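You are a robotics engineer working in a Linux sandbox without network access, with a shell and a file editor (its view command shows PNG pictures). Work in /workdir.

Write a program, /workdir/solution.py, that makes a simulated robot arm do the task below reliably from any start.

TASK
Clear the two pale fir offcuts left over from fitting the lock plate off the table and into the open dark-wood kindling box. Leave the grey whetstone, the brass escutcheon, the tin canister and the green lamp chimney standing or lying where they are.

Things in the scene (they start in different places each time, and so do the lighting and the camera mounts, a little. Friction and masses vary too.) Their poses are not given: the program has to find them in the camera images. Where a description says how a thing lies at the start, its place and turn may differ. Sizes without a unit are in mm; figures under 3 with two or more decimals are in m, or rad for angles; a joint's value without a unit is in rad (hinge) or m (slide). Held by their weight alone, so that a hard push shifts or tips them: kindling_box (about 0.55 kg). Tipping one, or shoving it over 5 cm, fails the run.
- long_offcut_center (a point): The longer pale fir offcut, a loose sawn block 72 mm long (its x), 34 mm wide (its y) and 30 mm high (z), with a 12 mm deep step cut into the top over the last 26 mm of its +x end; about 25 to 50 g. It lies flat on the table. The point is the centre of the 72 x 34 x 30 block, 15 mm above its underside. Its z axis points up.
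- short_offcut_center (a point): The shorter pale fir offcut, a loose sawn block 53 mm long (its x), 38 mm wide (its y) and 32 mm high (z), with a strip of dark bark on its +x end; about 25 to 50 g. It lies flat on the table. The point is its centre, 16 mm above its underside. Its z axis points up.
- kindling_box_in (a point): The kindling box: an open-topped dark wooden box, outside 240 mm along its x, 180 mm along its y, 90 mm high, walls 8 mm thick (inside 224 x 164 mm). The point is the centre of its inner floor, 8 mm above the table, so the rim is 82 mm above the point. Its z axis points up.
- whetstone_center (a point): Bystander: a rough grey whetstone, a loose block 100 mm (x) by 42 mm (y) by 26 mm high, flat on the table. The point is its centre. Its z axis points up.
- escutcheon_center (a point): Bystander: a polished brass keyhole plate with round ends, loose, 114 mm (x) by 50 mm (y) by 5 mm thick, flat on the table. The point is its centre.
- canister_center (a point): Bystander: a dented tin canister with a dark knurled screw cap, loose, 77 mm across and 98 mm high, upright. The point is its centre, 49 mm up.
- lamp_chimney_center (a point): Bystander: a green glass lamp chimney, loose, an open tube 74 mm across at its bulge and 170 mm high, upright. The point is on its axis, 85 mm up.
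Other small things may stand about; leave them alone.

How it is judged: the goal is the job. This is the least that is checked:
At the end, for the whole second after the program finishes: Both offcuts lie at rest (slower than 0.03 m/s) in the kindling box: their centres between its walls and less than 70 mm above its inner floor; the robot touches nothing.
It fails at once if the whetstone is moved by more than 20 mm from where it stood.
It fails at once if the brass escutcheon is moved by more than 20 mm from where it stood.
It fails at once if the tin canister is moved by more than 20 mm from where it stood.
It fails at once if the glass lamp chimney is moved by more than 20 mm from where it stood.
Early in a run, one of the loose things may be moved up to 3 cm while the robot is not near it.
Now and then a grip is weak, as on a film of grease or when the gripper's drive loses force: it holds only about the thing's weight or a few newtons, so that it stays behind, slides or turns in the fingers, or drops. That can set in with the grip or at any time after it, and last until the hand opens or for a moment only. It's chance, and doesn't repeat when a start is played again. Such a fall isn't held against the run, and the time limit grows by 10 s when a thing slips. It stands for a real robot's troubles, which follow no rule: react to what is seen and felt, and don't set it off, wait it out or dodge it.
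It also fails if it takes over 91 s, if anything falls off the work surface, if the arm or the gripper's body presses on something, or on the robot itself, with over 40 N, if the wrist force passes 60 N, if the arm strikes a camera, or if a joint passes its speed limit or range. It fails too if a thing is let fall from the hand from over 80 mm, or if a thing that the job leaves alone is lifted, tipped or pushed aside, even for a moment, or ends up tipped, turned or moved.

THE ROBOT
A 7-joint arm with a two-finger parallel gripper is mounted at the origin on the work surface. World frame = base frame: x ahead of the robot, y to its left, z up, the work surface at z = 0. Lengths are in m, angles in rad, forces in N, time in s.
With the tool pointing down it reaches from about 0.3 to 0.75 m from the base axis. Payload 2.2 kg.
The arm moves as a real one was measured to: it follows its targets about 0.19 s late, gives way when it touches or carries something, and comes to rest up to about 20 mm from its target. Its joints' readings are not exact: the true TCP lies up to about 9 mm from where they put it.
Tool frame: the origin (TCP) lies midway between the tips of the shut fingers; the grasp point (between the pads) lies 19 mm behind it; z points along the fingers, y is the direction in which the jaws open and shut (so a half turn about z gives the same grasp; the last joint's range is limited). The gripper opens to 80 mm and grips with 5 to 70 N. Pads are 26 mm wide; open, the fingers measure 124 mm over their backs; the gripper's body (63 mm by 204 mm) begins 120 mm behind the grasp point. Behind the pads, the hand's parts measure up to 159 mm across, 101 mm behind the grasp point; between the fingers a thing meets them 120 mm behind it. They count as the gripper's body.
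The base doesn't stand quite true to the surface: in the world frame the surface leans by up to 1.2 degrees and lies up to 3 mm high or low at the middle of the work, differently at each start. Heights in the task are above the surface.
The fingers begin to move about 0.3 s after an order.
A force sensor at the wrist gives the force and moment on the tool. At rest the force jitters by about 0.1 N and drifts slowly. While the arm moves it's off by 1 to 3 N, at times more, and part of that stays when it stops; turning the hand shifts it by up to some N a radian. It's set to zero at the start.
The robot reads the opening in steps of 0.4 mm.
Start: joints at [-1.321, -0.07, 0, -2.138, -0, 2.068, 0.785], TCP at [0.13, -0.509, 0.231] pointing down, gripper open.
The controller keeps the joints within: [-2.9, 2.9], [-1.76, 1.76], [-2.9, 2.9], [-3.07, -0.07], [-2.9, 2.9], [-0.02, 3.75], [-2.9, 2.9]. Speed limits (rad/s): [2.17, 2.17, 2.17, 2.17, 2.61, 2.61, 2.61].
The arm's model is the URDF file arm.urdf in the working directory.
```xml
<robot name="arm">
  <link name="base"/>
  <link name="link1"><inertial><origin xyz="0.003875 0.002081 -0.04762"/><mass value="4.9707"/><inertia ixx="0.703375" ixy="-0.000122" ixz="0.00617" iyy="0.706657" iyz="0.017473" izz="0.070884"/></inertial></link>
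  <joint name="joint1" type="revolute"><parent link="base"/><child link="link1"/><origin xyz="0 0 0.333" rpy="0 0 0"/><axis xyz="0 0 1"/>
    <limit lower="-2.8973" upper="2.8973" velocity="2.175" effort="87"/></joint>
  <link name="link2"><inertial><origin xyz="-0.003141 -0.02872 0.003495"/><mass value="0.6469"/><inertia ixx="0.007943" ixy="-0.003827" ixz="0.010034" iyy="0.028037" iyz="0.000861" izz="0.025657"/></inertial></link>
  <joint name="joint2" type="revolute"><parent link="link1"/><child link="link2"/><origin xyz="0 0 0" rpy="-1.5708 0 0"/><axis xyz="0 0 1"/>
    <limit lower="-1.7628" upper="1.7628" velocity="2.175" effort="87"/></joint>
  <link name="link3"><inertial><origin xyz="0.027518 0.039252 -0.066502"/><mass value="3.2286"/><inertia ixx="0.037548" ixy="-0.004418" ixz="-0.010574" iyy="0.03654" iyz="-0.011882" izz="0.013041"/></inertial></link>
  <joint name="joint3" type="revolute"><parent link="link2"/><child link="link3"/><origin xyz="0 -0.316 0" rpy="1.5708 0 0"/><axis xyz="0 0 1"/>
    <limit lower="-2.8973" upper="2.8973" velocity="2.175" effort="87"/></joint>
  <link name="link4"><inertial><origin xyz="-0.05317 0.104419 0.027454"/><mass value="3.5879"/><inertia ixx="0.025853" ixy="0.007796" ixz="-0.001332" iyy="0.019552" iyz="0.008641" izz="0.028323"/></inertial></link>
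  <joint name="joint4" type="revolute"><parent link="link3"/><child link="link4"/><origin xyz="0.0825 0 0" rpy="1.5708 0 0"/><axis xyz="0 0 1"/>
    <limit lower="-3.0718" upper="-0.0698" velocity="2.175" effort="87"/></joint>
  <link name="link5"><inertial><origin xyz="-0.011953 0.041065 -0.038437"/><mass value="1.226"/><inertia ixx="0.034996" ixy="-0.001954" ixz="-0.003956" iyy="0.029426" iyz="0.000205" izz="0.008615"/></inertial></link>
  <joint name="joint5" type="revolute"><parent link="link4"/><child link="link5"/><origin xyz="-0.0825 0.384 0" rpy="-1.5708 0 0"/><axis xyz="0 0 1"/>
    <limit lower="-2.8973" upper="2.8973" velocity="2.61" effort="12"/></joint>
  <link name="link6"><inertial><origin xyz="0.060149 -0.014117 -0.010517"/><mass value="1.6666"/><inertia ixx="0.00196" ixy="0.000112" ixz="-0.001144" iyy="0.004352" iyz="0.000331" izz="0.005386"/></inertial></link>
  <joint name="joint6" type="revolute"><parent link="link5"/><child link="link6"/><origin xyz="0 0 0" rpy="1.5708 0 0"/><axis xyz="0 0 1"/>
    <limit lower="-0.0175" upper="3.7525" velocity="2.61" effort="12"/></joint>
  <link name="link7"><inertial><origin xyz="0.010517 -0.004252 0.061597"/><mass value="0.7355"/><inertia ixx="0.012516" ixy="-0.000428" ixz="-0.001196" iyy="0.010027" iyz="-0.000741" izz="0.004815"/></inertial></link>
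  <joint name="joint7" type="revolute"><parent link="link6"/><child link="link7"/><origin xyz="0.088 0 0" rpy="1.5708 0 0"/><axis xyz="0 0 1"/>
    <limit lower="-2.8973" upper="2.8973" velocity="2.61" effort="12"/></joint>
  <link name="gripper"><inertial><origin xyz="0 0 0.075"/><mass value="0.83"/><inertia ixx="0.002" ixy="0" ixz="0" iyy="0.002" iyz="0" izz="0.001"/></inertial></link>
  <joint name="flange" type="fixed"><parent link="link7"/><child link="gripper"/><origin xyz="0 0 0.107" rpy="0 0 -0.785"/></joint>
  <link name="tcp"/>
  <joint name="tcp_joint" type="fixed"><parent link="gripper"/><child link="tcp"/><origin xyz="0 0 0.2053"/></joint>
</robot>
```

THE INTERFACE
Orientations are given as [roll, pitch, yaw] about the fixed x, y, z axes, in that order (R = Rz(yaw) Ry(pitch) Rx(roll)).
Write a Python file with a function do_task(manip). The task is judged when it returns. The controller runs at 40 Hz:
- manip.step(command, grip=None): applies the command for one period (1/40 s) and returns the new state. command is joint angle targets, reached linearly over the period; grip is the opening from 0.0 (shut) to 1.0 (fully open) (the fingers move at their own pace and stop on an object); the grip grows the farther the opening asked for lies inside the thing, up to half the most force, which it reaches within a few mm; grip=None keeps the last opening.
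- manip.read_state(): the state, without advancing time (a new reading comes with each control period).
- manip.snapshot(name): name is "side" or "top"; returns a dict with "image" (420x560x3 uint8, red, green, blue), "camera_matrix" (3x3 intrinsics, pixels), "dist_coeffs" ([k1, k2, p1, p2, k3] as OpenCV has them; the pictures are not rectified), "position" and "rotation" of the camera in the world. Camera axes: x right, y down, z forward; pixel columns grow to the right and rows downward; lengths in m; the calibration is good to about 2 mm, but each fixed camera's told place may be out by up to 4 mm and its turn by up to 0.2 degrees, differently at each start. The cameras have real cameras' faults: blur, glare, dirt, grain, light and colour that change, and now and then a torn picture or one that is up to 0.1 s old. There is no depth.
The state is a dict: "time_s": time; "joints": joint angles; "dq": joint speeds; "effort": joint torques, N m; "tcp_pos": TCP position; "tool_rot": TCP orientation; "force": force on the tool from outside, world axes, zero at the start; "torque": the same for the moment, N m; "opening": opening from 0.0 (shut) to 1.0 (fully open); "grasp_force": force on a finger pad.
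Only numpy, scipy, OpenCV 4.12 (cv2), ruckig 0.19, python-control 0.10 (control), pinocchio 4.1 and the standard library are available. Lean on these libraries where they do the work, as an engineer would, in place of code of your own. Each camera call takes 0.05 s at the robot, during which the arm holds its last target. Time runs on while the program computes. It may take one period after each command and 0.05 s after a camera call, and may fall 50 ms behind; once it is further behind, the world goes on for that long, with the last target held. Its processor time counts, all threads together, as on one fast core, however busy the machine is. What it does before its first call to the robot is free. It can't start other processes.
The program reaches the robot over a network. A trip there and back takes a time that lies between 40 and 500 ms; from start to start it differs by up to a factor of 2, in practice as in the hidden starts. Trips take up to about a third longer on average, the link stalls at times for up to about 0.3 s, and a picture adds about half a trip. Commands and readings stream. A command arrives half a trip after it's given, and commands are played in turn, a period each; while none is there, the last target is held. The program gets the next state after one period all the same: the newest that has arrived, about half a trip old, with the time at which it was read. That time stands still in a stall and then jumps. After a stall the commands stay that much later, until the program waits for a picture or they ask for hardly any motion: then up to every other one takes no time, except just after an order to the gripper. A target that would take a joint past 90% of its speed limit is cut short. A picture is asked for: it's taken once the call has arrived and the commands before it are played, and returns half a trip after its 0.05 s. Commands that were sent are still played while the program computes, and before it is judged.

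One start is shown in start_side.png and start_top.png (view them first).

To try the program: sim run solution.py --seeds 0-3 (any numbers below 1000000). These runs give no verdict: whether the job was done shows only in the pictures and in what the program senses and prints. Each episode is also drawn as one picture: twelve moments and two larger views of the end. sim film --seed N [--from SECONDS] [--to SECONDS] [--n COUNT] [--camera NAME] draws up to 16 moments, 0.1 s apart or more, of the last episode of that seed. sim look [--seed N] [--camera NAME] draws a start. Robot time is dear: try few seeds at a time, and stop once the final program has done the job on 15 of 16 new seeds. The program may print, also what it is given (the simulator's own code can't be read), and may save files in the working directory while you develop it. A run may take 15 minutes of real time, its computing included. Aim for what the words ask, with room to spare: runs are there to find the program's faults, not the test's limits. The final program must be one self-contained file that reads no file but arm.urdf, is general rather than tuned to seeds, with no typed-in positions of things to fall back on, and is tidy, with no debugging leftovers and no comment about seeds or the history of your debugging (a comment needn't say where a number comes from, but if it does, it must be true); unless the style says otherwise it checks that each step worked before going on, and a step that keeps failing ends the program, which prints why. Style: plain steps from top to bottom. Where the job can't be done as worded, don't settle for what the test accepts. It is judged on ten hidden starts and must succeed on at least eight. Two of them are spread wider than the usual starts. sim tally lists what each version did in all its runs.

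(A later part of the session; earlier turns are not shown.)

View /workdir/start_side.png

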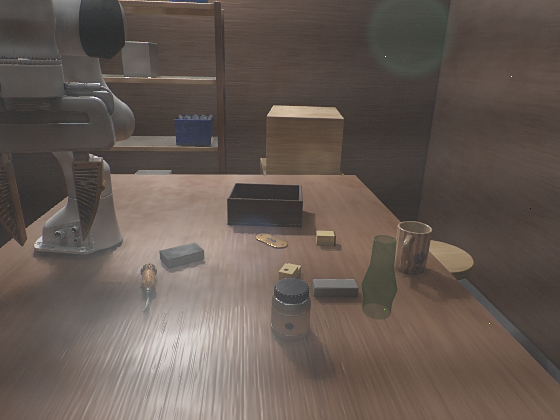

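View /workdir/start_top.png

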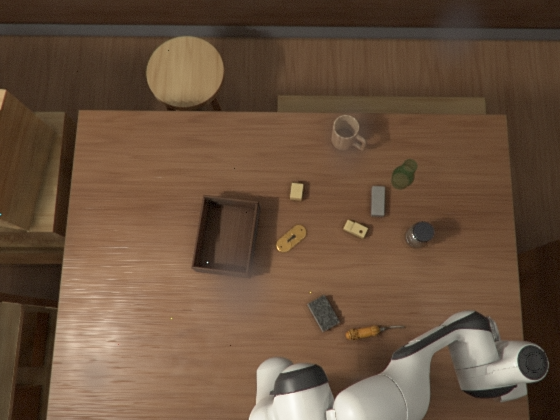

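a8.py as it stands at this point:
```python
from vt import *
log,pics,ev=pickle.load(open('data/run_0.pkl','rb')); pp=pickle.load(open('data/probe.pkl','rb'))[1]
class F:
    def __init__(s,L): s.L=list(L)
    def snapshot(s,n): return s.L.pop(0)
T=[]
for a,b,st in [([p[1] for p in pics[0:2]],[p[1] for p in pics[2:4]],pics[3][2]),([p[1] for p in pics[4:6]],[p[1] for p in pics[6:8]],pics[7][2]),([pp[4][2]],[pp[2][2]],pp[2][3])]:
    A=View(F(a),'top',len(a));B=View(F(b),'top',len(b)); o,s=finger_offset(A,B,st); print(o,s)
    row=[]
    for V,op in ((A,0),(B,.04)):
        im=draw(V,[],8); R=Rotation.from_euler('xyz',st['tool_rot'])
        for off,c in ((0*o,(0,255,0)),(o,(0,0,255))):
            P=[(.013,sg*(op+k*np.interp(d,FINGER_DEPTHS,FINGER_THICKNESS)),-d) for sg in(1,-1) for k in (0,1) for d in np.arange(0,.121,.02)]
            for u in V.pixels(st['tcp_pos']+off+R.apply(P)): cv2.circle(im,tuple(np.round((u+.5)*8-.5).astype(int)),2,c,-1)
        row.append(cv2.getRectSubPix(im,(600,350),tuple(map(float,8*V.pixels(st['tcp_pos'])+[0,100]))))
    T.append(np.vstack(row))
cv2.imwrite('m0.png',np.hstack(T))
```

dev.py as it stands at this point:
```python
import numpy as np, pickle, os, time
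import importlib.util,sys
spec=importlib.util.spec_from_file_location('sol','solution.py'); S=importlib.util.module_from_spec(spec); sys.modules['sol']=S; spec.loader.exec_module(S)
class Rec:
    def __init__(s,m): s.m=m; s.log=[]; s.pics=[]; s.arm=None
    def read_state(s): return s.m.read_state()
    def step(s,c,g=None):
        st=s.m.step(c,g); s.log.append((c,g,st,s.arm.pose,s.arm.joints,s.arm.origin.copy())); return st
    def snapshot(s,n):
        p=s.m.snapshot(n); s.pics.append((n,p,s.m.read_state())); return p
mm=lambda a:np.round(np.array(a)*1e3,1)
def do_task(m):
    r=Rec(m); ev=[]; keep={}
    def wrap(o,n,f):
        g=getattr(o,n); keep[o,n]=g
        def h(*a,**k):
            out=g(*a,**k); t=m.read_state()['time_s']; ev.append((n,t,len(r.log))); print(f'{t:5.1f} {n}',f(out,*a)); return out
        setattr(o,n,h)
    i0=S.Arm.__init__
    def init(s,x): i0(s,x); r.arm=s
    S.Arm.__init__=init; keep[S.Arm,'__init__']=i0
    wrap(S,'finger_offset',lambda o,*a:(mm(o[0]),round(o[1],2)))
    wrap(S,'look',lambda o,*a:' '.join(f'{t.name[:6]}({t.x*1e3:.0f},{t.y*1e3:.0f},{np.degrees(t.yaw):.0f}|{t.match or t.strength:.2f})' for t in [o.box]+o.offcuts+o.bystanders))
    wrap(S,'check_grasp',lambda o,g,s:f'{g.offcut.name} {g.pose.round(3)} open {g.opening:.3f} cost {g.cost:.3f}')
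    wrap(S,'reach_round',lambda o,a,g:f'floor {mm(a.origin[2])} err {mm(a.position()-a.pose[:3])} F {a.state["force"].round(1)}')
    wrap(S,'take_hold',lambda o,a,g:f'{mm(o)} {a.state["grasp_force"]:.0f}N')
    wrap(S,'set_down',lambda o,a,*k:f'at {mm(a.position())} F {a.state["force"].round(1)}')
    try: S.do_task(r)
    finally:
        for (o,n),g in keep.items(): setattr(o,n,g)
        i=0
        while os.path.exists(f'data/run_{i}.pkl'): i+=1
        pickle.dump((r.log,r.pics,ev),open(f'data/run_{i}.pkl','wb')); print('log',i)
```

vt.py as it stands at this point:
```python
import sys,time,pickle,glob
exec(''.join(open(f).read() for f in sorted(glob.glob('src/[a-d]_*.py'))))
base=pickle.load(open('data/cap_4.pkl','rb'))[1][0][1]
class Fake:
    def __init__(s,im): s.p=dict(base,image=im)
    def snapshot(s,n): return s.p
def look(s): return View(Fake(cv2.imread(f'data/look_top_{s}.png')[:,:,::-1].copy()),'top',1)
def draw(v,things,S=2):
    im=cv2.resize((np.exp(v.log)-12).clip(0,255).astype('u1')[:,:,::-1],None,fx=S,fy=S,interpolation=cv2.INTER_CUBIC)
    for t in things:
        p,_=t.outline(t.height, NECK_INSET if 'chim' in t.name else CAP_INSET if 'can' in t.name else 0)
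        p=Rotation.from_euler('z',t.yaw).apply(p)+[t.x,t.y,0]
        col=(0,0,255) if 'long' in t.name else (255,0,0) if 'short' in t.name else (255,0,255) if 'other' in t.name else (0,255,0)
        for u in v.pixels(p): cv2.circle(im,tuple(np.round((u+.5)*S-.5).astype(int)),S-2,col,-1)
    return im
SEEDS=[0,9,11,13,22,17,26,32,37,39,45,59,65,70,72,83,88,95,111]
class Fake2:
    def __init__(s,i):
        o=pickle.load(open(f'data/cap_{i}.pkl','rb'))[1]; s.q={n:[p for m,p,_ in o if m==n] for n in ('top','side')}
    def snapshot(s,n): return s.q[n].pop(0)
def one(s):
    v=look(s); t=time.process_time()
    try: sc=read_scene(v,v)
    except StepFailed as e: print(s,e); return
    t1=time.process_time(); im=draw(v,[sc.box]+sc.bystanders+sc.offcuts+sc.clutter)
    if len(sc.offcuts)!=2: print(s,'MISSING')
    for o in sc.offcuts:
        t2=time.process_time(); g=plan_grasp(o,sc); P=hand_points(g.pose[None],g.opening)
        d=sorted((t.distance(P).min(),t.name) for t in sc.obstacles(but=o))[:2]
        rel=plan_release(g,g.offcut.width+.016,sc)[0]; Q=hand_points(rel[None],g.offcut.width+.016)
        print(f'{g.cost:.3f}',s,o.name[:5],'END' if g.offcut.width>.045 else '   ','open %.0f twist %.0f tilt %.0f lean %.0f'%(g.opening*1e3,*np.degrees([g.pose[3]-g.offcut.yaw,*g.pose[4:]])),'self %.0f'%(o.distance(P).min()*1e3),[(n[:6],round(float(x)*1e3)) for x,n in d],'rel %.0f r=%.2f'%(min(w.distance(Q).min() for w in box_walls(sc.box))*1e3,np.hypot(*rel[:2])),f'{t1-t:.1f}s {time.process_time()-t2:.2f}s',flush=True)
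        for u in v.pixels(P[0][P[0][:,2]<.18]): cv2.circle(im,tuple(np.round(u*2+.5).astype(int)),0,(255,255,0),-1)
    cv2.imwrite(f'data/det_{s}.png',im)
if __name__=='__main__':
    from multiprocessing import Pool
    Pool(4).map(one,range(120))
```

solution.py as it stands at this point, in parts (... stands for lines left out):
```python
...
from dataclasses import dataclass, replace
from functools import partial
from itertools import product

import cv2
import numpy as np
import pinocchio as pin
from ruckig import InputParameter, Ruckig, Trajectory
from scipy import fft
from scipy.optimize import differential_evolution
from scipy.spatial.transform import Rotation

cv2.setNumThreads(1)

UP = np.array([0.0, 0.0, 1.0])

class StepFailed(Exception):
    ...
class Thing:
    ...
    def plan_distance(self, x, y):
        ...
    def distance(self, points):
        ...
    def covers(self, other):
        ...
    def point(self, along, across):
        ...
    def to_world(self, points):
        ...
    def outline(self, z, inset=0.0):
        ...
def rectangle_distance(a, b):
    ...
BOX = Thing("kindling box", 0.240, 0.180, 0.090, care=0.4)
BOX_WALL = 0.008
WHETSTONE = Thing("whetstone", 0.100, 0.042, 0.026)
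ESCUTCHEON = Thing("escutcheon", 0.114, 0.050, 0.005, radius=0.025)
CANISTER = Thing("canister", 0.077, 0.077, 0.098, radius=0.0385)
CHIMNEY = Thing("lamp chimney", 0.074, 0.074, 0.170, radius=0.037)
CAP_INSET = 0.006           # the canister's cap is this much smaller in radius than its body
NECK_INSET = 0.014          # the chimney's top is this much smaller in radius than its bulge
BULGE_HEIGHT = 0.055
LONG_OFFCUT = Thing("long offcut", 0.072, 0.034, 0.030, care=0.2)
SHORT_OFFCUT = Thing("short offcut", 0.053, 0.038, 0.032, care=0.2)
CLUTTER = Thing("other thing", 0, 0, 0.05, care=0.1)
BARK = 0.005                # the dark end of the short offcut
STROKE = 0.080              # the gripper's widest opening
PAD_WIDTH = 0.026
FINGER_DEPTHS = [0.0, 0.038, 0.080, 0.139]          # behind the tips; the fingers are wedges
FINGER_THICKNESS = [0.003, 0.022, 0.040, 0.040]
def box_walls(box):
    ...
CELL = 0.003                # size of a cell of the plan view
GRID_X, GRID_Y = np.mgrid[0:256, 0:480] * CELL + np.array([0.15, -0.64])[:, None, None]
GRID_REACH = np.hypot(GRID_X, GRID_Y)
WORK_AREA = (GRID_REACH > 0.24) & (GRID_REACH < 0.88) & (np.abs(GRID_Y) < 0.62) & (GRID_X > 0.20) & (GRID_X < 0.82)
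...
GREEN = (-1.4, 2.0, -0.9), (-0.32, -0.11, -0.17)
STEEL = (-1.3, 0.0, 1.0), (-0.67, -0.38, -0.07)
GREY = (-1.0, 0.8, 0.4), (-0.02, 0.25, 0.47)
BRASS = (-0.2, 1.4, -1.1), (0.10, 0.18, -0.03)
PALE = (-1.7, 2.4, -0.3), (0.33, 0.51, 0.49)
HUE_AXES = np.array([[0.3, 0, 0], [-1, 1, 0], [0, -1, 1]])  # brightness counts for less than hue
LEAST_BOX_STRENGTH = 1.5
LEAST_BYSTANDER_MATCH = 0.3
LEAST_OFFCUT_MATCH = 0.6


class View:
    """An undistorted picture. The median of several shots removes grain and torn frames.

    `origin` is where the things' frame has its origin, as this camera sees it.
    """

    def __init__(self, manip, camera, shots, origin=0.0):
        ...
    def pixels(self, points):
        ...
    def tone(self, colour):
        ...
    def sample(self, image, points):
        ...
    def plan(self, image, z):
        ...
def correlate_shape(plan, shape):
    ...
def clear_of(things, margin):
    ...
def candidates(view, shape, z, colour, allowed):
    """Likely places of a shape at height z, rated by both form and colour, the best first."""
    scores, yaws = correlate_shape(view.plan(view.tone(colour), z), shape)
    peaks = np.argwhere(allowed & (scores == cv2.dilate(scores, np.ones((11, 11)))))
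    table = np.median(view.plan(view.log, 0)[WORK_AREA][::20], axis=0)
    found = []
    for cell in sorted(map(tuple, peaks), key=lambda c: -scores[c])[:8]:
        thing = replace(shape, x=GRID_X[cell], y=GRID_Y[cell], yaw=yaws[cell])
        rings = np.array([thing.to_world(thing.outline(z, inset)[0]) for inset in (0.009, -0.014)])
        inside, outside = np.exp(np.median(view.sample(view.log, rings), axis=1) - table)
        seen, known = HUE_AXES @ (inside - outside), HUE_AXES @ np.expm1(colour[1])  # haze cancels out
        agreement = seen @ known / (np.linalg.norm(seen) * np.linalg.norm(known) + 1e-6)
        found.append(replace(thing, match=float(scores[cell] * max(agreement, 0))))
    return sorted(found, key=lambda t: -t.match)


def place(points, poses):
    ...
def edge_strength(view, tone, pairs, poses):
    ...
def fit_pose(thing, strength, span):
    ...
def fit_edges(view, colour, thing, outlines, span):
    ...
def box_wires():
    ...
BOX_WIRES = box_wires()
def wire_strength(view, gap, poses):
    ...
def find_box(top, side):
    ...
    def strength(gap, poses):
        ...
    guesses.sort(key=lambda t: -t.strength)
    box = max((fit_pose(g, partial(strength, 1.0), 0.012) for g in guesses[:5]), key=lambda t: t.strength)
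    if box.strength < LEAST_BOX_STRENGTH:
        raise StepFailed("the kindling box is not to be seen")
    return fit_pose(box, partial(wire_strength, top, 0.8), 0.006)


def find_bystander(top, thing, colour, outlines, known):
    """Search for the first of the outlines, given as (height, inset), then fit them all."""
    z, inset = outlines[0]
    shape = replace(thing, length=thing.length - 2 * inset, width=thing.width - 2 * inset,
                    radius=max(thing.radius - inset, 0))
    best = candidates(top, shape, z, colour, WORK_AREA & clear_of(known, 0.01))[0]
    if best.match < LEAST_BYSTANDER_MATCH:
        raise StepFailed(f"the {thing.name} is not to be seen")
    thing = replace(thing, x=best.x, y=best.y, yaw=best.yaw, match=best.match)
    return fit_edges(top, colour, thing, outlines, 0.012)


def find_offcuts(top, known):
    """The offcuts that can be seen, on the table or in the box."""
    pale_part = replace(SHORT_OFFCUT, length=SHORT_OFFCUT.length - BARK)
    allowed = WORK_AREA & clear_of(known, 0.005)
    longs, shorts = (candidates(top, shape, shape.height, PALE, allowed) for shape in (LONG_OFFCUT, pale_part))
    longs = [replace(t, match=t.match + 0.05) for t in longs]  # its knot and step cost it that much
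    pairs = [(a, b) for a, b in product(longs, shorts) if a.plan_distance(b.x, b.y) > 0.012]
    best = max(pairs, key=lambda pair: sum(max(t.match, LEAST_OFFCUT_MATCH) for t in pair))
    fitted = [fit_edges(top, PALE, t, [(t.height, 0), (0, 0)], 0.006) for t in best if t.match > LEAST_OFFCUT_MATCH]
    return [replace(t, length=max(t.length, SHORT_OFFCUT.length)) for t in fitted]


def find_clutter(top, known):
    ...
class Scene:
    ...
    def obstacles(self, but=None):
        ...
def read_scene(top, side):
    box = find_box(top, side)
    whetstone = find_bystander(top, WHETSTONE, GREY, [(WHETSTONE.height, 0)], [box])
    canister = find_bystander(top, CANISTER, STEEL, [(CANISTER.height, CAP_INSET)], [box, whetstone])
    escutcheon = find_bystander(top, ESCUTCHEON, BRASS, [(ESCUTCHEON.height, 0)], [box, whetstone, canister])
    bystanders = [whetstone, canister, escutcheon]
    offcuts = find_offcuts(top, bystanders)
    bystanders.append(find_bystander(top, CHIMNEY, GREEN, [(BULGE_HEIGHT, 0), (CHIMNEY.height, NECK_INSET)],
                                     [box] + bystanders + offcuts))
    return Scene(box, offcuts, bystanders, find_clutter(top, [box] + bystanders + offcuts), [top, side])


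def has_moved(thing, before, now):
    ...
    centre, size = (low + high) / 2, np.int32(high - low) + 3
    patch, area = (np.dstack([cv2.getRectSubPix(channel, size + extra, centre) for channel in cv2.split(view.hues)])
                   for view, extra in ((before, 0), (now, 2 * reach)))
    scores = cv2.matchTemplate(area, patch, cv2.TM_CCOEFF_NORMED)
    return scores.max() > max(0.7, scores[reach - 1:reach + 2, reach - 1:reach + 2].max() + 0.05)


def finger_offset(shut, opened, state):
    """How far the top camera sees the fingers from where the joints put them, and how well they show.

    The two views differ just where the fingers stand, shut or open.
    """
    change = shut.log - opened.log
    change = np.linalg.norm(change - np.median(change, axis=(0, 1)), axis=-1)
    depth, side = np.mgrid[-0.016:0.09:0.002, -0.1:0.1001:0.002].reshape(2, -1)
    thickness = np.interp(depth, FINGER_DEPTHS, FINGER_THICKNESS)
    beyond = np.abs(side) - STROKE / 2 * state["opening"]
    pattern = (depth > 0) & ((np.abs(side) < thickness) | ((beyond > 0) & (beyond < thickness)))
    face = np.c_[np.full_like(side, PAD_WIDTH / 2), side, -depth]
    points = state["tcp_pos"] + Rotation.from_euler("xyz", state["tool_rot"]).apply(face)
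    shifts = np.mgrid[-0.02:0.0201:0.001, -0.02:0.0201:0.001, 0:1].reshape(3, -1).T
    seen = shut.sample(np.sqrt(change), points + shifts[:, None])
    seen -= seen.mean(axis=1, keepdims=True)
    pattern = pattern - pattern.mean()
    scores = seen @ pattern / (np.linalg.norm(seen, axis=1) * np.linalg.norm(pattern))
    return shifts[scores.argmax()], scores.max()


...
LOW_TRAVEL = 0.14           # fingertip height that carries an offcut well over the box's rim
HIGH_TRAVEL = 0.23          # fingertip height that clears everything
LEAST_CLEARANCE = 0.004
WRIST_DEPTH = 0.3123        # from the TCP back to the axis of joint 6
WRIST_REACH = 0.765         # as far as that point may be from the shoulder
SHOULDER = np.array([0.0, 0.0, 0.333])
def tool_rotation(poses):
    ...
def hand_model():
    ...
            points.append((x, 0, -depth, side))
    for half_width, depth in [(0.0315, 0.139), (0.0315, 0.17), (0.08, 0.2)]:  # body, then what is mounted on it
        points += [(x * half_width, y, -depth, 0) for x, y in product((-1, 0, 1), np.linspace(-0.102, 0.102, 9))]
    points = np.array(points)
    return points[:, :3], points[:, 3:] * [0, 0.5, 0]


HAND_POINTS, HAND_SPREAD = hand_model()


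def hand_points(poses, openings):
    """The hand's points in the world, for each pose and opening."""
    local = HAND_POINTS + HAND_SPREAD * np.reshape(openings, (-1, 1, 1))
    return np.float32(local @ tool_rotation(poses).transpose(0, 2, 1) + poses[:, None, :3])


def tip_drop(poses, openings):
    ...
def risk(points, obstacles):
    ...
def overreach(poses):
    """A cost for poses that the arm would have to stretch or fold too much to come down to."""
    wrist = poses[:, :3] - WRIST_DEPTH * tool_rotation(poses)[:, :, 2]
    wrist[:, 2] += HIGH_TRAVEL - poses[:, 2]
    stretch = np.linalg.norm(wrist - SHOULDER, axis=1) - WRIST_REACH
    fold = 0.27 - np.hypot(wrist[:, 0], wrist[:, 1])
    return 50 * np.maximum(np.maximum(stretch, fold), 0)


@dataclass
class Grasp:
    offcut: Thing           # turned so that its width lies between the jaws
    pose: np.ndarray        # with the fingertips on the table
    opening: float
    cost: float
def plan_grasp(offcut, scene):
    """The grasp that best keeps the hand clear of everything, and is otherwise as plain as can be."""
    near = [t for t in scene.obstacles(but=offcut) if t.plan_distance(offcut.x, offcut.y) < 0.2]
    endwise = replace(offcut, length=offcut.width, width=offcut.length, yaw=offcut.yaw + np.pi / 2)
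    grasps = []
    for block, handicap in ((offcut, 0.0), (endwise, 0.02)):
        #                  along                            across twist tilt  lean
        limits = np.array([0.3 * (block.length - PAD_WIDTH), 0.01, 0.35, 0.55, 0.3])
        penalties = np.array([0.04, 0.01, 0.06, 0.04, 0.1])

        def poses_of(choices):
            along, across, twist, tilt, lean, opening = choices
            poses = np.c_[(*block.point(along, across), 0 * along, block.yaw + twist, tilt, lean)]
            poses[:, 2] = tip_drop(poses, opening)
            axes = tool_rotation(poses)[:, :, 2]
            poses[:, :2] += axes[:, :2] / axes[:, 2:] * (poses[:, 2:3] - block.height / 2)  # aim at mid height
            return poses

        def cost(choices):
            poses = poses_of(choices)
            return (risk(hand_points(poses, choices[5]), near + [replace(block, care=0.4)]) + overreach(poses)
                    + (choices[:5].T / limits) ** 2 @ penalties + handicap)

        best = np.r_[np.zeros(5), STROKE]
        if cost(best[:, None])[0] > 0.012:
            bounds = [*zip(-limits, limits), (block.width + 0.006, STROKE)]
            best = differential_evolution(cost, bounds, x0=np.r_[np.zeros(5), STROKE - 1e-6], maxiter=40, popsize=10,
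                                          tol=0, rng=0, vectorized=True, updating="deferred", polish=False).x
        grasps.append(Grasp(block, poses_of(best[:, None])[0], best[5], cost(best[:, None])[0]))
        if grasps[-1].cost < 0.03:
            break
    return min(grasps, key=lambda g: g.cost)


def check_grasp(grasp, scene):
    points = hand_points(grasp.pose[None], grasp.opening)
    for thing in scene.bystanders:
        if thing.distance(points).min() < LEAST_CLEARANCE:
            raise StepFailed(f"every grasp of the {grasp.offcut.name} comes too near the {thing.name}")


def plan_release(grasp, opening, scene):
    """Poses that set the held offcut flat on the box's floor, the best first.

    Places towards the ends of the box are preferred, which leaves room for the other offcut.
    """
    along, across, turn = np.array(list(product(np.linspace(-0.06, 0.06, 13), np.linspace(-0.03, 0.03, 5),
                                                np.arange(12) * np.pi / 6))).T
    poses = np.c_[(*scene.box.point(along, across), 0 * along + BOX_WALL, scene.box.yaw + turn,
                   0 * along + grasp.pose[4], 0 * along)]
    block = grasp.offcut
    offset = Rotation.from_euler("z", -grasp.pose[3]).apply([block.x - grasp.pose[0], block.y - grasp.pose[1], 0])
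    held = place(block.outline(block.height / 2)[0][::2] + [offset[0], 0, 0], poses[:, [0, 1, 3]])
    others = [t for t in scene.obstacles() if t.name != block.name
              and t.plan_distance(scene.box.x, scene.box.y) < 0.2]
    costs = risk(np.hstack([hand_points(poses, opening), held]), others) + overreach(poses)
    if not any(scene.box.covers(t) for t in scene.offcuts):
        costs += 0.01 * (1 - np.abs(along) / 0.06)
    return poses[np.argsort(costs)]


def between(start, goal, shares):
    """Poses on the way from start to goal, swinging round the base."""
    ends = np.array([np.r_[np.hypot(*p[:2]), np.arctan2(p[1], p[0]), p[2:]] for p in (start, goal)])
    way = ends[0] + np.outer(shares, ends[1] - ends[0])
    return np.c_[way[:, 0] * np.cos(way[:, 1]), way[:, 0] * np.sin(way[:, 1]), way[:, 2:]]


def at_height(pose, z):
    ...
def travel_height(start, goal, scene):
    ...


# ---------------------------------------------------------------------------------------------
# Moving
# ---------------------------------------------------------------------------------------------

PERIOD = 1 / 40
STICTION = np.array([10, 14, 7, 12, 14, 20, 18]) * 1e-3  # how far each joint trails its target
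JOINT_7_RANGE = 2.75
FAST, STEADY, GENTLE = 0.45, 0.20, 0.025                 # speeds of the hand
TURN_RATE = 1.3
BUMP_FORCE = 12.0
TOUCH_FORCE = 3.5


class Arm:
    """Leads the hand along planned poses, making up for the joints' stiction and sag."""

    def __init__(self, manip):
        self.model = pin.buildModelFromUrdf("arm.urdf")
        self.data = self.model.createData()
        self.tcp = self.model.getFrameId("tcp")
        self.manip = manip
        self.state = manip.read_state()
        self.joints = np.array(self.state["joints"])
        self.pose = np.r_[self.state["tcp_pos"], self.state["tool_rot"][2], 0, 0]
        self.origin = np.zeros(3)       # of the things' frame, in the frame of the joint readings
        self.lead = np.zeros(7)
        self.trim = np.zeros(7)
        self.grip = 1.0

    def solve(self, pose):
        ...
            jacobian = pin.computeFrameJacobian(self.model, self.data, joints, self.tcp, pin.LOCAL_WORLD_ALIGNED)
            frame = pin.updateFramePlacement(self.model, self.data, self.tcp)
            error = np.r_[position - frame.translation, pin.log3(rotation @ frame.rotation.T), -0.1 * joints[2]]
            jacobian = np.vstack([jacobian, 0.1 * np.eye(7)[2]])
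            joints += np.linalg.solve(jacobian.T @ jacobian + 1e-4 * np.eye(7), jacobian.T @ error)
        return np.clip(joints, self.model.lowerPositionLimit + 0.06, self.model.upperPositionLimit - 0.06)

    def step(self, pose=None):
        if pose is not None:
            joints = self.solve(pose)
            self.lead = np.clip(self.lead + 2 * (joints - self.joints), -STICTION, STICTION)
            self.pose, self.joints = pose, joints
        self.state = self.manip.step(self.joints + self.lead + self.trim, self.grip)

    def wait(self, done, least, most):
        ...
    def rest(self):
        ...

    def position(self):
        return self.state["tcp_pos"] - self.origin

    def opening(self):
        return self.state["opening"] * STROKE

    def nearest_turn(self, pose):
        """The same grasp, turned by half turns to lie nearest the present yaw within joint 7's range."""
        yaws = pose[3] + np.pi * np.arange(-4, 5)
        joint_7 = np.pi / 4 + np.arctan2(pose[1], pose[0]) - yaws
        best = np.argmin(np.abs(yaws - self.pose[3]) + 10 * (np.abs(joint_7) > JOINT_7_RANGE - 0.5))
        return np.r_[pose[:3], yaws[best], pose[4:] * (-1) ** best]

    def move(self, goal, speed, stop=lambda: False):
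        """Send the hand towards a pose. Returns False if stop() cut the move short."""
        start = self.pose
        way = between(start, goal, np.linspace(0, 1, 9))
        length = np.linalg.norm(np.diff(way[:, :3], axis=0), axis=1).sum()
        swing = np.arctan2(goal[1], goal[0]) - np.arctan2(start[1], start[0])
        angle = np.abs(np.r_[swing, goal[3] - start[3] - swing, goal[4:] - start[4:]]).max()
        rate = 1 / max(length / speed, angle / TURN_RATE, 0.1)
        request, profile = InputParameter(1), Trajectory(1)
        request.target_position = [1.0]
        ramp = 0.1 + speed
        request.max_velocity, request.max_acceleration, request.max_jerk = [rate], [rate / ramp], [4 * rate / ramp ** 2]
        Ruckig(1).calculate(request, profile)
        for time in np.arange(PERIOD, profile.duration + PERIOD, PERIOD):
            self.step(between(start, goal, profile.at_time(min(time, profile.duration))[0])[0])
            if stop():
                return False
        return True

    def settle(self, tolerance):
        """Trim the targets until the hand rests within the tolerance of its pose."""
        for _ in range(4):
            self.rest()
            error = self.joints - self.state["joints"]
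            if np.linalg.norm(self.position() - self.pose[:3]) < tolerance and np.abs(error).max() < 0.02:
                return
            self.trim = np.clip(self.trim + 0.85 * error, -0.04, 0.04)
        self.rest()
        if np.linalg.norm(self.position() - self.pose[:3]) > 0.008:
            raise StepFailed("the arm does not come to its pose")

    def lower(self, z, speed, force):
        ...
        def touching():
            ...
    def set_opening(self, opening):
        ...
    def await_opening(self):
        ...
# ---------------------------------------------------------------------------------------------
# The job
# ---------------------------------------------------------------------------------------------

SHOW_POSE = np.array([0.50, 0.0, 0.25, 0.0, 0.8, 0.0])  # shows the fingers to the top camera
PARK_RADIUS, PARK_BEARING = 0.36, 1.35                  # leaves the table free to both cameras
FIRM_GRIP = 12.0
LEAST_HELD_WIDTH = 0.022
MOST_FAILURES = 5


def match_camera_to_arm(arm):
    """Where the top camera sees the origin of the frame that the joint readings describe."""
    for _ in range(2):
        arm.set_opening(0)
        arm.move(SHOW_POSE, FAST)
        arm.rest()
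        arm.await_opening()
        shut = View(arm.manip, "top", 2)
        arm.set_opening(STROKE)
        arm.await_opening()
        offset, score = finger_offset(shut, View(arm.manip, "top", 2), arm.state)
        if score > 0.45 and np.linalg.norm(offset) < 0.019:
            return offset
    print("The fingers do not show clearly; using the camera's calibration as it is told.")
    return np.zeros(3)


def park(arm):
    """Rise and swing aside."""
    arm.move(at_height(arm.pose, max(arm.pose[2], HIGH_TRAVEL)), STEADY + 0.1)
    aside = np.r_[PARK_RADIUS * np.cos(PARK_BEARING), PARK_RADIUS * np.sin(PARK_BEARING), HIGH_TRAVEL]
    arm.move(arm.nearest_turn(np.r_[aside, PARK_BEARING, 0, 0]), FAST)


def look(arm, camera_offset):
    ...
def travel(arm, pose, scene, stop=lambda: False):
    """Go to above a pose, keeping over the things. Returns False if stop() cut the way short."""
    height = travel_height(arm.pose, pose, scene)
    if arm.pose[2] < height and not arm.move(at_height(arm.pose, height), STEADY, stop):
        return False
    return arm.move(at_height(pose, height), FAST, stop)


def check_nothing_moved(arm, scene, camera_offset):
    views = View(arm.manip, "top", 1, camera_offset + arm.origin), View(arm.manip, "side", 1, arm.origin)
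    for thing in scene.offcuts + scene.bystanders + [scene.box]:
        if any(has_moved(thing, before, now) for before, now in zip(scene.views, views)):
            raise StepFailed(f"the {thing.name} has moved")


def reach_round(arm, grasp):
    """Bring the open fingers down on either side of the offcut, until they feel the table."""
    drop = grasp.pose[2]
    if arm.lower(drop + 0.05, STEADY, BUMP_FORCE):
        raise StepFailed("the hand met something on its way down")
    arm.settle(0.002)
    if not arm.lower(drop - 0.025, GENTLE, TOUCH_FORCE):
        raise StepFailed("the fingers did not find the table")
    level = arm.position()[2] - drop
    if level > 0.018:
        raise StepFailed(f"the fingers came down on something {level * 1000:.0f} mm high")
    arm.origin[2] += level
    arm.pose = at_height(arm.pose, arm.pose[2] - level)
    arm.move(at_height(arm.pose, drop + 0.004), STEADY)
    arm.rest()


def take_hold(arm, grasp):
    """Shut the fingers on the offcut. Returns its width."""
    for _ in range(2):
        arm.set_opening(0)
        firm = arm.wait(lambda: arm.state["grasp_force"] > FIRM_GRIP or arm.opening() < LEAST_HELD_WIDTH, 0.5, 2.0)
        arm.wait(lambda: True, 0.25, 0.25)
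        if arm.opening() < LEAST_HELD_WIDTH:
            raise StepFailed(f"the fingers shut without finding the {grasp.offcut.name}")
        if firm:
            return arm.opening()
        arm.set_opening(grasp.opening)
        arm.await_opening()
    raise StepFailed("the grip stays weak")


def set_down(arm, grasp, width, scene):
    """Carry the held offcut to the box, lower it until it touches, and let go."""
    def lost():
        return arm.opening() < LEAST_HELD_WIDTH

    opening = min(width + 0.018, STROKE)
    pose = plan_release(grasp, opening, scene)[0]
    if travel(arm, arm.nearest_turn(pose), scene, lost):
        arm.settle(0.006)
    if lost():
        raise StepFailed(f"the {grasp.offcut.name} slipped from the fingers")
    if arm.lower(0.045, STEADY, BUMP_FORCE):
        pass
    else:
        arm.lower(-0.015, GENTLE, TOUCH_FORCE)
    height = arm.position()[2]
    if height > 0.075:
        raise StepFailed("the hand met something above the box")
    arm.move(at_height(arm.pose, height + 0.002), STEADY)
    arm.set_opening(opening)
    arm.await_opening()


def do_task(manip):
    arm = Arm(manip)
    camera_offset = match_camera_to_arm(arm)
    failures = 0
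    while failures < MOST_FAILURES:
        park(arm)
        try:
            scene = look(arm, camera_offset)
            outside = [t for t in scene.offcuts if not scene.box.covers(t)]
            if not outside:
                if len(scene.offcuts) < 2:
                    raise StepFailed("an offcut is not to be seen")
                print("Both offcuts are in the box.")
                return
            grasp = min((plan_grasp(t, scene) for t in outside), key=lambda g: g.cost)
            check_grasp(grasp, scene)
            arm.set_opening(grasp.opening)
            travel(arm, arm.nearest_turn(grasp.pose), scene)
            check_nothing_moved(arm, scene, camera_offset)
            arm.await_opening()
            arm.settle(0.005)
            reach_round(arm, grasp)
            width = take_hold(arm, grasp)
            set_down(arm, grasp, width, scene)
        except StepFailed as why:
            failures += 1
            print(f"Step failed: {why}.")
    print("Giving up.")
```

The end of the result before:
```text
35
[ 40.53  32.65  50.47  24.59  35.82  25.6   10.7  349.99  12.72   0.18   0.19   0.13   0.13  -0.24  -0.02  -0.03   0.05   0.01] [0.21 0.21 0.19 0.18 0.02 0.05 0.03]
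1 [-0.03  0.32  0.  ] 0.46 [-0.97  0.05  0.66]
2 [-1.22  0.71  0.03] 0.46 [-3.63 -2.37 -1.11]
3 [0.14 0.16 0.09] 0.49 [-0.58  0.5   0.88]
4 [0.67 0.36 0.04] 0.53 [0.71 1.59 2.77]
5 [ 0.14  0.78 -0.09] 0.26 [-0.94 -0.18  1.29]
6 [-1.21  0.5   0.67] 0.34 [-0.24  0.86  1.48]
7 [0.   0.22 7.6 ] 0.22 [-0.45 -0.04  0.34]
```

```bash
cd /workdir; python - <<'E'
def edit(p,*pairs):
    s=open(p).read()
    for a,b in pairs:
        assert a in s,(p,a); s=s.replace(a,b)
    open(p,'w').write(s)
edit('src/a_head.py',("from scipy.optimize","from scipy.ndimage import median_filter\nfrom scipy.optimize"))
edit('src/c_vision.py',
("""    change = np.linalg.norm(change - np.median(change, axis=(0, 1)), axis=-1)
""","""    lighting = median_filter(change[2::5, 2::5], size=(5, 17, 1))
    change = np.linalg.norm(change - cv2.resize(lighting, change.shape[1::-1]), axis=-1)
"""),
("shut.sample(np.sqrt(change),","shut.sample(np.tanh(change / 0.15),"),
("np.mgrid[-0.02:0.0201:0.001, -0.02:0.0201:0.001, 0:1]","np.mgrid[-0.024:0.0241:0.0015, -0.024:0.0241:0.0015, 0:1]"),
('''def find_bystander(top, thing, colour, outlines, known):
    """Search for the first of the outlines, given as (height, inset), then fit them all."""''',
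'''def green_column(side, thing):
    """Up to 1 if the side camera sees something tall and green standing at the thing's place."""
    rows = np.mgrid[-0.06:0.061:0.02, 0:1, 0.03:0.15:0.01].transpose(1, 2, 3, 0).reshape(7, -1, 3)
    green = np.median(side.sample(side.tone(GREEN), rows + [thing.x, thing.y, 0]), axis=1)
    return np.tanh((green[3] - max(green[0], green[-1])) / 0.2)


def find_bystander(top, thing, colour, outlines, known, support=lambda thing: 0):
    """Search for the first of the outlines, given as (height, inset), then fit them all."""'''),
("    best = candidates(top, shape, z, colour, WORK_AREA & clear_of(known, 0.01))[0]\n    if best.match < LEAST",
 "    best = max(candidates(top, shape, z, colour, WORK_AREA & clear_of(known, 0.01)),\n               key=lambda t: t.match + support(t))\n    if best.match + support(best) < LEAST"),
("[box] + bystanders + offcuts))\n    return Scene","[box] + bystanders + offcuts, partial(green_column, side)))\n    return Scene"),
('''    allowed = WORK_AREA & clear_of(known, 0.005)
    longs, shorts = (candidates(top, shape, shape.height, PALE, allowed) for shape in (LONG_OFFCUT, pale_part))
''','''    longs, shorts = ([t for t in candidates(top, shape, shape.height, PALE, WORK_AREA)
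                      if t.match > SURE_OFFCUT_MATCH or not any(k.covers(t) for k in known)]
                     for shape in (LONG_OFFCUT, pale_part))
'''),
("LEAST_OFFCUT_MATCH = 0.6\n","LEAST_OFFCUT_MATCH = 0.6\nSURE_OFFCUT_MATCH = 0.75    # needed to believe that an offcut has fallen onto a bystander\n"),
("[:8]:","[:12]:"),
("""rated by both form and colour, the best first.""","""rated by both form and colour."""),
("    return sorted(found, key=lambda t: -t.match)","    return found"),
)
edit('src/d_plan.py',
("    pose: np.ndarray        # with the fingertips on the table\n    opening: float\n","    pose: np.ndarray        # with the fingertips as low as they go\n    opening: float\n    perch: float            # 0 on the table; else the fingertips' height for an offcut that lies on a bystander\n"),
("    endwise =","    perch = max([t.height + 0.008 for t in scene.bystanders if t.plan_distance(offcut.x, offcut.y) < 0.012],\n                default=0.0)\n    endwise ="),
("""  # aim at mid height
            return poses""","""  # aim at mid height
            return poses + np.r_[0, 0, perch, 0, 0, 0]"""),
("""            return (risk(hand_points(poses, choices[5]), near + [replace(block, care=0.4)]) + overreach(poses)
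                    + (choices[:5].T / limits) ** 2 @ penalties + handicap)""",
"""            opened, shut = hand_points(poses, choices[5]), hand_points(poses, block.width)
            return (risk(np.hstack([opened, shut[:, FINGERTIPS]]), near) + overreach(poses)
                    + risk(opened, [replace(block, height=perch + block.height, care=0.4)])
                    + (choices[:5].T / limits) ** 2 @ penalties + handicap)"""),
("best[5], cost(","best[5], perch, cost("),
("HAND_POINTS, HAND_SPREAD = hand_model()\n","HAND_POINTS, HAND_SPREAD = hand_model()\nFINGERTIPS = HAND_POINTS[:, 2] > -0.02\n"),
("    points = hand_points(grasp.pose[None], grasp.opening)\n","    points = hand_points(np.array([grasp.pose] * 2), [grasp.opening, grasp.offcut.width])\n"),
)
edit('src/e_arm.py',
("STICTION = np.array([10, 14, 7, 12, 14, 20, 18]) * 1e-3  # how far each joint trails its target\n",
"""# How the arm gives way, from its logged torques and tracking errors.
JOINT_STIFFNESS = np.diag([40, 32, 50, 25, 35, 25, 10])
FLANGE_STIFFNESS = np.diag([350, 350, 350, 13, 13, 13])
FRICTION = np.array([0.45, 0.65, 0.45, 0.5, 0.7, 0.5, 0.28])
SAG_LOAD = np.array([0, 0, 4.0, 0, 0, 0])

"""),
("FAST, STEADY, GENTLE = 0.45, 0.20, 0.025                 # speeds of the hand","FAST, STEADY, GENTLE = 0.5, 0.25, 0.035  # speeds of the hand"),
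('''        self.manip = manip
''','''        self.flange = self.model.getFrameId("gripper")
        self.manip = manip
'''),
("""        self.lead = np.zeros(7)
        self.trim = np.zeros(7)
""","""        self.heading = np.zeros(7)      # the way each joint last turned, from -1 to 1
        self.trim = np.zeros(7)         # torques that the model leaves out
"""),
('''    def step(self, pose=None):
''','''    def springs(self):
        """The arm's stiffness at the planned joint angles, and the torques that make it sag there."""
        jacobian = pin.computeFrameJacobian(self.model, self.data, self.joints, self.flange, pin.LOCAL_WORLD_ALIGNED)
        return JOINT_STIFFNESS + jacobian.T @ FLANGE_STIFFNESS @ jacobian, jacobian.T @ SAG_LOAD

    def step(self, pose=None):
'''),
("self.lead = np.clip(self.lead + 2 * (joints - self.joints), -STICTION, STICTION)","self.heading = np.clip(self.heading + (joints - self.joints) / 0.004, -1, 1)"),
("        self.state = self.manip.step(self.joints + self.lead + self.trim, self.grip)","        stiffness, sag = self.springs()\n        lead = np.linalg.solve(stiffness, sag + FRICTION * self.heading + self.trim)\n        self.state = self.manip.step(self.joints + lead, self.grip)"),
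("np.abs(error).max() < 0.02:","np.abs(error).max() < 0.03:"),
("            self.trim = np.clip(self.trim + 0.85 * error, -0.04, 0.04)","            self.trim = np.clip(self.trim + 0.8 * self.springs()[0] @ error, -2.5, 2.5)\n            self.heading = np.clip(self.heading + error / 0.004, -1, 1)"),
("        ramp = 0.1 + speed\n","        ramp = 0.1 + 0.8 * speed\n"),
)
E
cat > src/f_task.py <<'E'
# ---------------------------------------------------------------------------------------------
# The job
# ---------------------------------------------------------------------------------------------

SHOW_POSE = np.array([0.50, 0.0, 0.25, 0.0, 0.8, 0.0])  # shows the fingers to the top camera
PARK_RADIUS, PARK_BEARING = 0.38, 1.3                   # leaves the table free to both cameras
FIRM_GRIP = 12.0
LEAST_HELD_WIDTH = 0.022
MOST_FAILURES = 5


def match_camera_to_arm(arm):
    """Where the top camera sees the origin of the frame that the joint readings describe."""
    arm.set_opening(0)
    arm.move(SHOW_POSE, FAST)
    arm.rest()
    arm.await_opening()
    views = [View(arm.manip, "top", 2)]
    for opening in (STROKE, 0, STROKE):
        arm.set_opening(opening)
        arm.await_opening()
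        views.append(View(arm.manip, "top", 2))
        offset, score = finger_offset(*views[-2:], arm.state)
        if score > 0.5 and np.linalg.norm(offset) < 0.023:
            return offset
    print("The fingers do not show clearly; the camera's calibration is taken as it is told.")
    return np.zeros(3)


def park(arm):
    """Rise and swing aside."""
    arm.move(at_height(arm.pose, max(arm.pose[2], HIGH_TRAVEL)), STEADY)
    arm.trim[:] = 0
    aside = np.r_[PARK_RADIUS * np.cos(PARK_BEARING), PARK_RADIUS * np.sin(PARK_BEARING), HIGH_TRAVEL]
    arm.move(arm.nearest_turn(np.r_[aside, arm.pose[3] + PARK_BEARING - bearing(arm.pose), 0, 0]), FAST)


def take_views(arm, camera_offset, shots):
    return View(arm.manip, "top", shots, camera_offset + arm.origin), View(arm.manip, "side", 1, arm.origin)


def travel(arm, pose, scene, stop=lambda: False):
    """Go to above a pose, keeping over the things. Returns False if stop() cut the way short."""
    pose = arm.nearest_turn(pose)
    height = travel_height(arm.pose, pose, scene)
    if arm.pose[2] < height and not arm.move(at_height(arm.pose, height), STEADY, stop):
        return False
    return arm.move(at_height(pose, height), FAST, stop)


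def approach(arm, grasp, scene, camera_offset):
    """Hover over the offcut and make sure that the things still lie as they were seen."""
    arm.set_opening(grasp.opening)
    travel(arm, grasp.pose, scene)
    views = take_views(arm, camera_offset, 1)
    for thing in scene.offcuts + scene.bystanders + [scene.box]:
        if any(has_moved(thing, before, now) for before, now in zip(scene.views, views)):
            raise StepFailed(f"the {thing.name} has moved")
    arm.await_opening()
    arm.settle(0.005)


def reach_round(arm, grasp):
    """Bring the open fingers down on either side of the offcut, to just above what it lies on."""
    lowest = grasp.pose[2]
    if arm.lower(lowest + 0.05, STEADY, BUMP_FORCE):
        raise StepFailed("the hand met something on its way down")
    arm.settle(0.003)
    if grasp.perch:
        if arm.lower(lowest, GENTLE, TOUCH_FORCE):
            raise StepFailed("the fingers came down on something")
        return
    if not arm.lower(lowest - 0.035, GENTLE, TOUCH_FORCE):
        raise StepFailed("the fingers did not find the table")
    level = arm.position()[2] - lowest
    if level > 0.018:
        raise StepFailed(f"the fingers came down on something {level * 1000:.0f} mm high")
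    arm.shift_origin(level)
    arm.move(at_height(arm.pose, lowest + 0.003), STEADY)
    arm.settle(0.005)


def take_hold(arm, grasp):
    """Shut the fingers firmly on the offcut."""
    for _ in range(2):
        arm.set_opening(0)
        arm.wait(lambda: arm.state["grasp_force"] > FIRM_GRIP or not arm.holding(), 0.5, 2.0)
        arm.wait(lambda: True, 0.2, 0.2)
        if not arm.holding():
            raise StepFailed(f"the fingers shut without finding the {grasp.offcut.name}")
        if arm.state["grasp_force"] > FIRM_GRIP:
            return
        arm.set_opening(grasp.opening)
        arm.await_opening()
    raise StepFailed("the grip stays weak")


def carry(arm, grasp, scene):
    """Bring the held offcut to above a free place in the box."""
    pose = plan_release(grasp, arm.opening() + RELEASE_GAP, scene)
    if travel(arm, pose, scene, stop=lambda: not arm.holding()):
        arm.settle(0.008)
    if not arm.holding():
        raise StepFailed(f"the {grasp.offcut.name} slipped from the fingers")


def set_down(arm):
    """Lower the offcut until it touches, and let go."""
    if not arm.lower(0.05, STEADY, BUMP_FORCE):
        arm.lower(-0.025, GENTLE, TOUCH_FORCE)
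    height = arm.position()[2]
    if height > 0.07:
        raise StepFailed("the hand met something above the box")
    arm.move(at_height(arm.pose, height + 0.001), STEADY)
    arm.set_opening(arm.opening() + RELEASE_GAP)
    arm.await_opening()


def do_task(manip):
    arm = Arm(manip)
    camera_offset = match_camera_to_arm(arm)
    failures = 0
    while failures < MOST_FAILURES:
        park(arm)
        try:
            scene = read_scene(*take_views(arm, camera_offset, 3))
            if not arm.holding():
                outside = [t for t in scene.offcuts if not scene.box.covers(t)]
                if not outside and len(scene.offcuts) == 2:
                    print("Both offcuts are in the box.")
                    return
                if not outside:
                    raise StepFailed("an offcut is not to be seen")
                grasp = min((plan_grasp(t, scene) for t in outside), key=lambda g: g.cost)
                check_grasp(grasp, scene)
                approach(arm, grasp, scene, camera_offset)
                reach_round(arm, grasp)
                take_hold(arm, grasp)
            carry(arm, grasp, scene)
            set_down(arm)
        except StepFailed as why:
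            failures += 1
            print(f"Step failed: {why}.")
    park(arm)
    print("Giving up: too many steps have failed.")
E
python - <<'E'
def edit(p,*pairs):
    s=open(p).read()
    for a,b in pairs:
        assert a in s,(p,a); s=s.replace(a,b)
    open(p,'w').write(s)
edit('src/f_task.py',("LEAST_HELD_WIDTH = 0.022\n","RELEASE_GAP = 0.018\n"))
edit('src/e_arm.py',("TOUCH_FORCE = 3.5\n","TOUCH_FORCE = 3.5\nLEAST_HELD_WIDTH = 0.022\n"),
("    def nearest_turn",'''    def holding(self):
        """Whether the fingers are told to shut and something keeps them apart."""
        return self.grip == 0 and self.opening() > LEAST_HELD_WIDTH

    def shift_origin(self, level):
        """Count heights from the given level from now on."""
        self.origin[2] += level
        self.pose = at_height(self.pose, self.pose[2] - level)

    def nearest_turn'''),
("np.arctan2(pose[1], pose[0])","bearing(pose)"),("np.arctan2(goal[1], goal[0]) - np.arctan2(start[1], start[0])","bearing(goal) - bearing(start)"),
("JOINT_7_RANGE = 2.75","JOINT_7_RANGE = 2.3"),("JOINT_7_RANGE - 0.5","JOINT_7_RANGE"))
edit('src/d_plan.py',("def between",'def bearing(pose):\n    return np.arctan2(pose[1], pose[0])\n\n\ndef between'),("np.arctan2(p[1], p[0])","bearing(p)"),
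("Poses that set the held offcut flat on the box's floor, the best first.","The pose that sets the held offcut flat on the box's floor with the most room round it."),("poses[np.argsort(costs)]","poses[costs.argmin()]"))
edit('dev.py',("wrap(S,'look'","wrap(S,'read_scene'"),("f'{mm(o)} {a","f'{mm(a.opening())} {a"),("    try: S.do","    wrap(S,'approach',lambda o,a,*k:f'err {mm(a.position()-a.pose[:3])}')\n    wrap(S,'carry',lambda o,a,*k:f'{a.pose.round(3)} err {mm(a.position()-a.pose[:3])} {mm(a.opening())} {a.state[\"grasp_force\"]:.0f}N')\n    try: S.do"))
edit('vt.py',("+.016,sc)[0]","+.016,sc)"))
E
sed -i 's/^def finger_offset(shut, opened, state)/def finger_offset(one, other, state)/; s/change = shut.log - opened.log/change = one.log - other.log/; s/seen = shut.sample/seen = one.sample/; s/STROKE \/ 2 \* state\["opening"\]/STROKE \/ 2/' src/c_vision.py
cat src/*.py > solution.py; python a8.py
cat > a10.py <<'E'
from vt import *
SEEDS=[0,9,11,13,22,17,26,32,37,39,45,59,65,70,72,83,88,95,111]
class Fake2:
    def __init__(s,i):
        o=pickle.load(open(f'data/cap_{i}.pkl','rb'))[1]; s.q={n:[p for m,p,_ in o if m==n] for n in ('top','side')}
    def snapshot(s,n): return s.q[n].pop(0)
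for i,s in enumerate(SEEDS):
    m=Fake2(i); v=View(m,'top',3); sd=View(m,'side',1); sc=read_scene(v,sd); c=sc.bystanders[-1]
    print(s,round(c.x,3),round(c.y,3),round(c.match,2),round(float(green_column(sd,c)),2),[(t.name[:4],round(t.match,2)) for t in sc.offcuts])
E
python a10.py; sim run dev.py --seeds 45
```

```text
[-0.0135  0.0015  0.    ] 0.8290301551985926
[-0.0135  0.0015  0.    ] 0.8282489237617623
[-0.006  0.     0.   ] 0.80623140262746
0 0.713 -0.421 0.68 0.96 [('long', 0.91), ('shor', 0.87)]
9 0.699 -0.407 0.68 0.84 [('long', 0.91), ('shor', 0.88)]
11 0.655 -0.417 0.66 0.92 [('long', 0.95), ('shor', 0.87)]
13 0.663 -0.435 0.68 0.82 [('long', 0.91), ('shor', 0.84)]
22 0.703 -0.378 0.69 0.97 [('long', 0.91), ('shor', 0.88)]
17 0.619 -0.444 0.72 0.97 [('long', 0.92), ('shor', 0.81)]
26 0.635 -0.443 0.71 0.96 [('long', 0.87), ('shor', 0.83)]
32 0.688 -0.44 0.66 0.93 [('long', 0.88), ('shor', 0.87)]
37 0.626 -0.45 0.7 0.95 [('long', 0.83), ('shor', 0.84)]
39 0.693 -0.437 0.68 0.67 [('long', 0.8), ('shor', 0.84)]
45 0.641 -0.442 0.71 0.97 [('long', 0.89), ('shor', 0.83)]
59 0.634 -0.446 0.69 0.96 [('long', 0.83), ('shor', 0.85)]
65 0.712 -0.431 0.66 0.95 [('long', 0.85), ('shor', 0.84)]
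70 0.683 -0.416 0.7 0.87 [('long', 0.9), ('shor', 0.86)]
72 0.678 -0.378 0.64 0.69 [('long', 0.74), ('shor', 0.83)]
83 0.659 -0.396 0.72 0.93 [('long', 0.92), ('shor', 0.89)]
88 0.663 -0.464 0.44 0.9 [('long', 0.81), ('shor', 0.86)]
95 0.684 -0.457 0.71 0.98 [('long', 0.96), ('shor', 0.91)]
111 0.646 -0.409 0.71 0.95 [('long', 0.9), ('shor', 0.9)]
seed 45: ran (54.48 s, 2.37 s of it while the program computed)
  peaks (forces smoothed over 0.04 s; joint_speed as a share of its limit): {'wrist_N': 12.54, 'joint_speed': 0.65}
  printed:
      5.0 finger_offset (array([-1.5, -6. ,  0. ]), np.float64(0.94))
      9.3 read_scene kindli(596,356,14|1.78) long o(464,-79,52|0.87) short (558,-382,39|0.87) whetst(485,-246,169|0.90) canist(478,-421,0|0.92) escutc(624,2,113|0.77) lamp c(642,-436,0|0.71)
      9.4 check_grasp long offcut [ 0.464 -0.079  0.     0.916  0.     0.   ] open 0.080 cost 0.004
     12.5 approach err [-0.1 -2.2  0.9]
     17.5 reach_round floor 5.4 err [2.3 0.9 1.7] F [-0.8  0.1 -0. ]
     18.7 take_hold 31.6 35N
     21.9 carry [0.616 0.361 0.14  1.295 0.    0.   ] err [-3.2  4.   3.5] 31.6 35N
     25.9 set_down at [614.7 366.4  16.5] F [-0.8  0.2 -0.1]
     30.5 read_scene kindli(596,355,14|1.76) long o(613,365,71|0.84) short (556,-381,39|0.88) whetst(484,-246,170|0.89) canist(477,-420,0|0.93) escutc(622,3,112|0.76) lamp c(641,-434,0|0.72)
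     30.7 check_grasp short offcut [ 0.555 -0.381  0.005  0.524  0.293 -0.035] open 0.080 cost 0.086
     34.5 approach err [-2.1 -0.7  1.4]
     40.0 reach_round floor 3.2 err [ 1.4 -0.3  2.7] F [-0.6  0.2 -0.1]
     41.2 take_hold 36.5 34N
     45.1 carry [ 0.543  0.357  0.23  -0.273 -0.293 -0.   ] err [-1.2  0.5  2.6] 36.5 34N
     49.0 set_down at [546.  357.4  32.3] F [-0.1  0.3  0. ]
     53.0 read_scene kindli(595,355,14|1.76) long o(613,365,71|0.88) short (544,362,166|0.88) whetst(484,-246,169|0.90) canist(477,-420,0|0.92) escutc(623,3,113|0.76) lamp c(642,-435,0|0.71)
    Both offcuts are in the box.
    log 1
seed 45 drawn, picture: /workdir/pics/film_22_45.png
1 run
```

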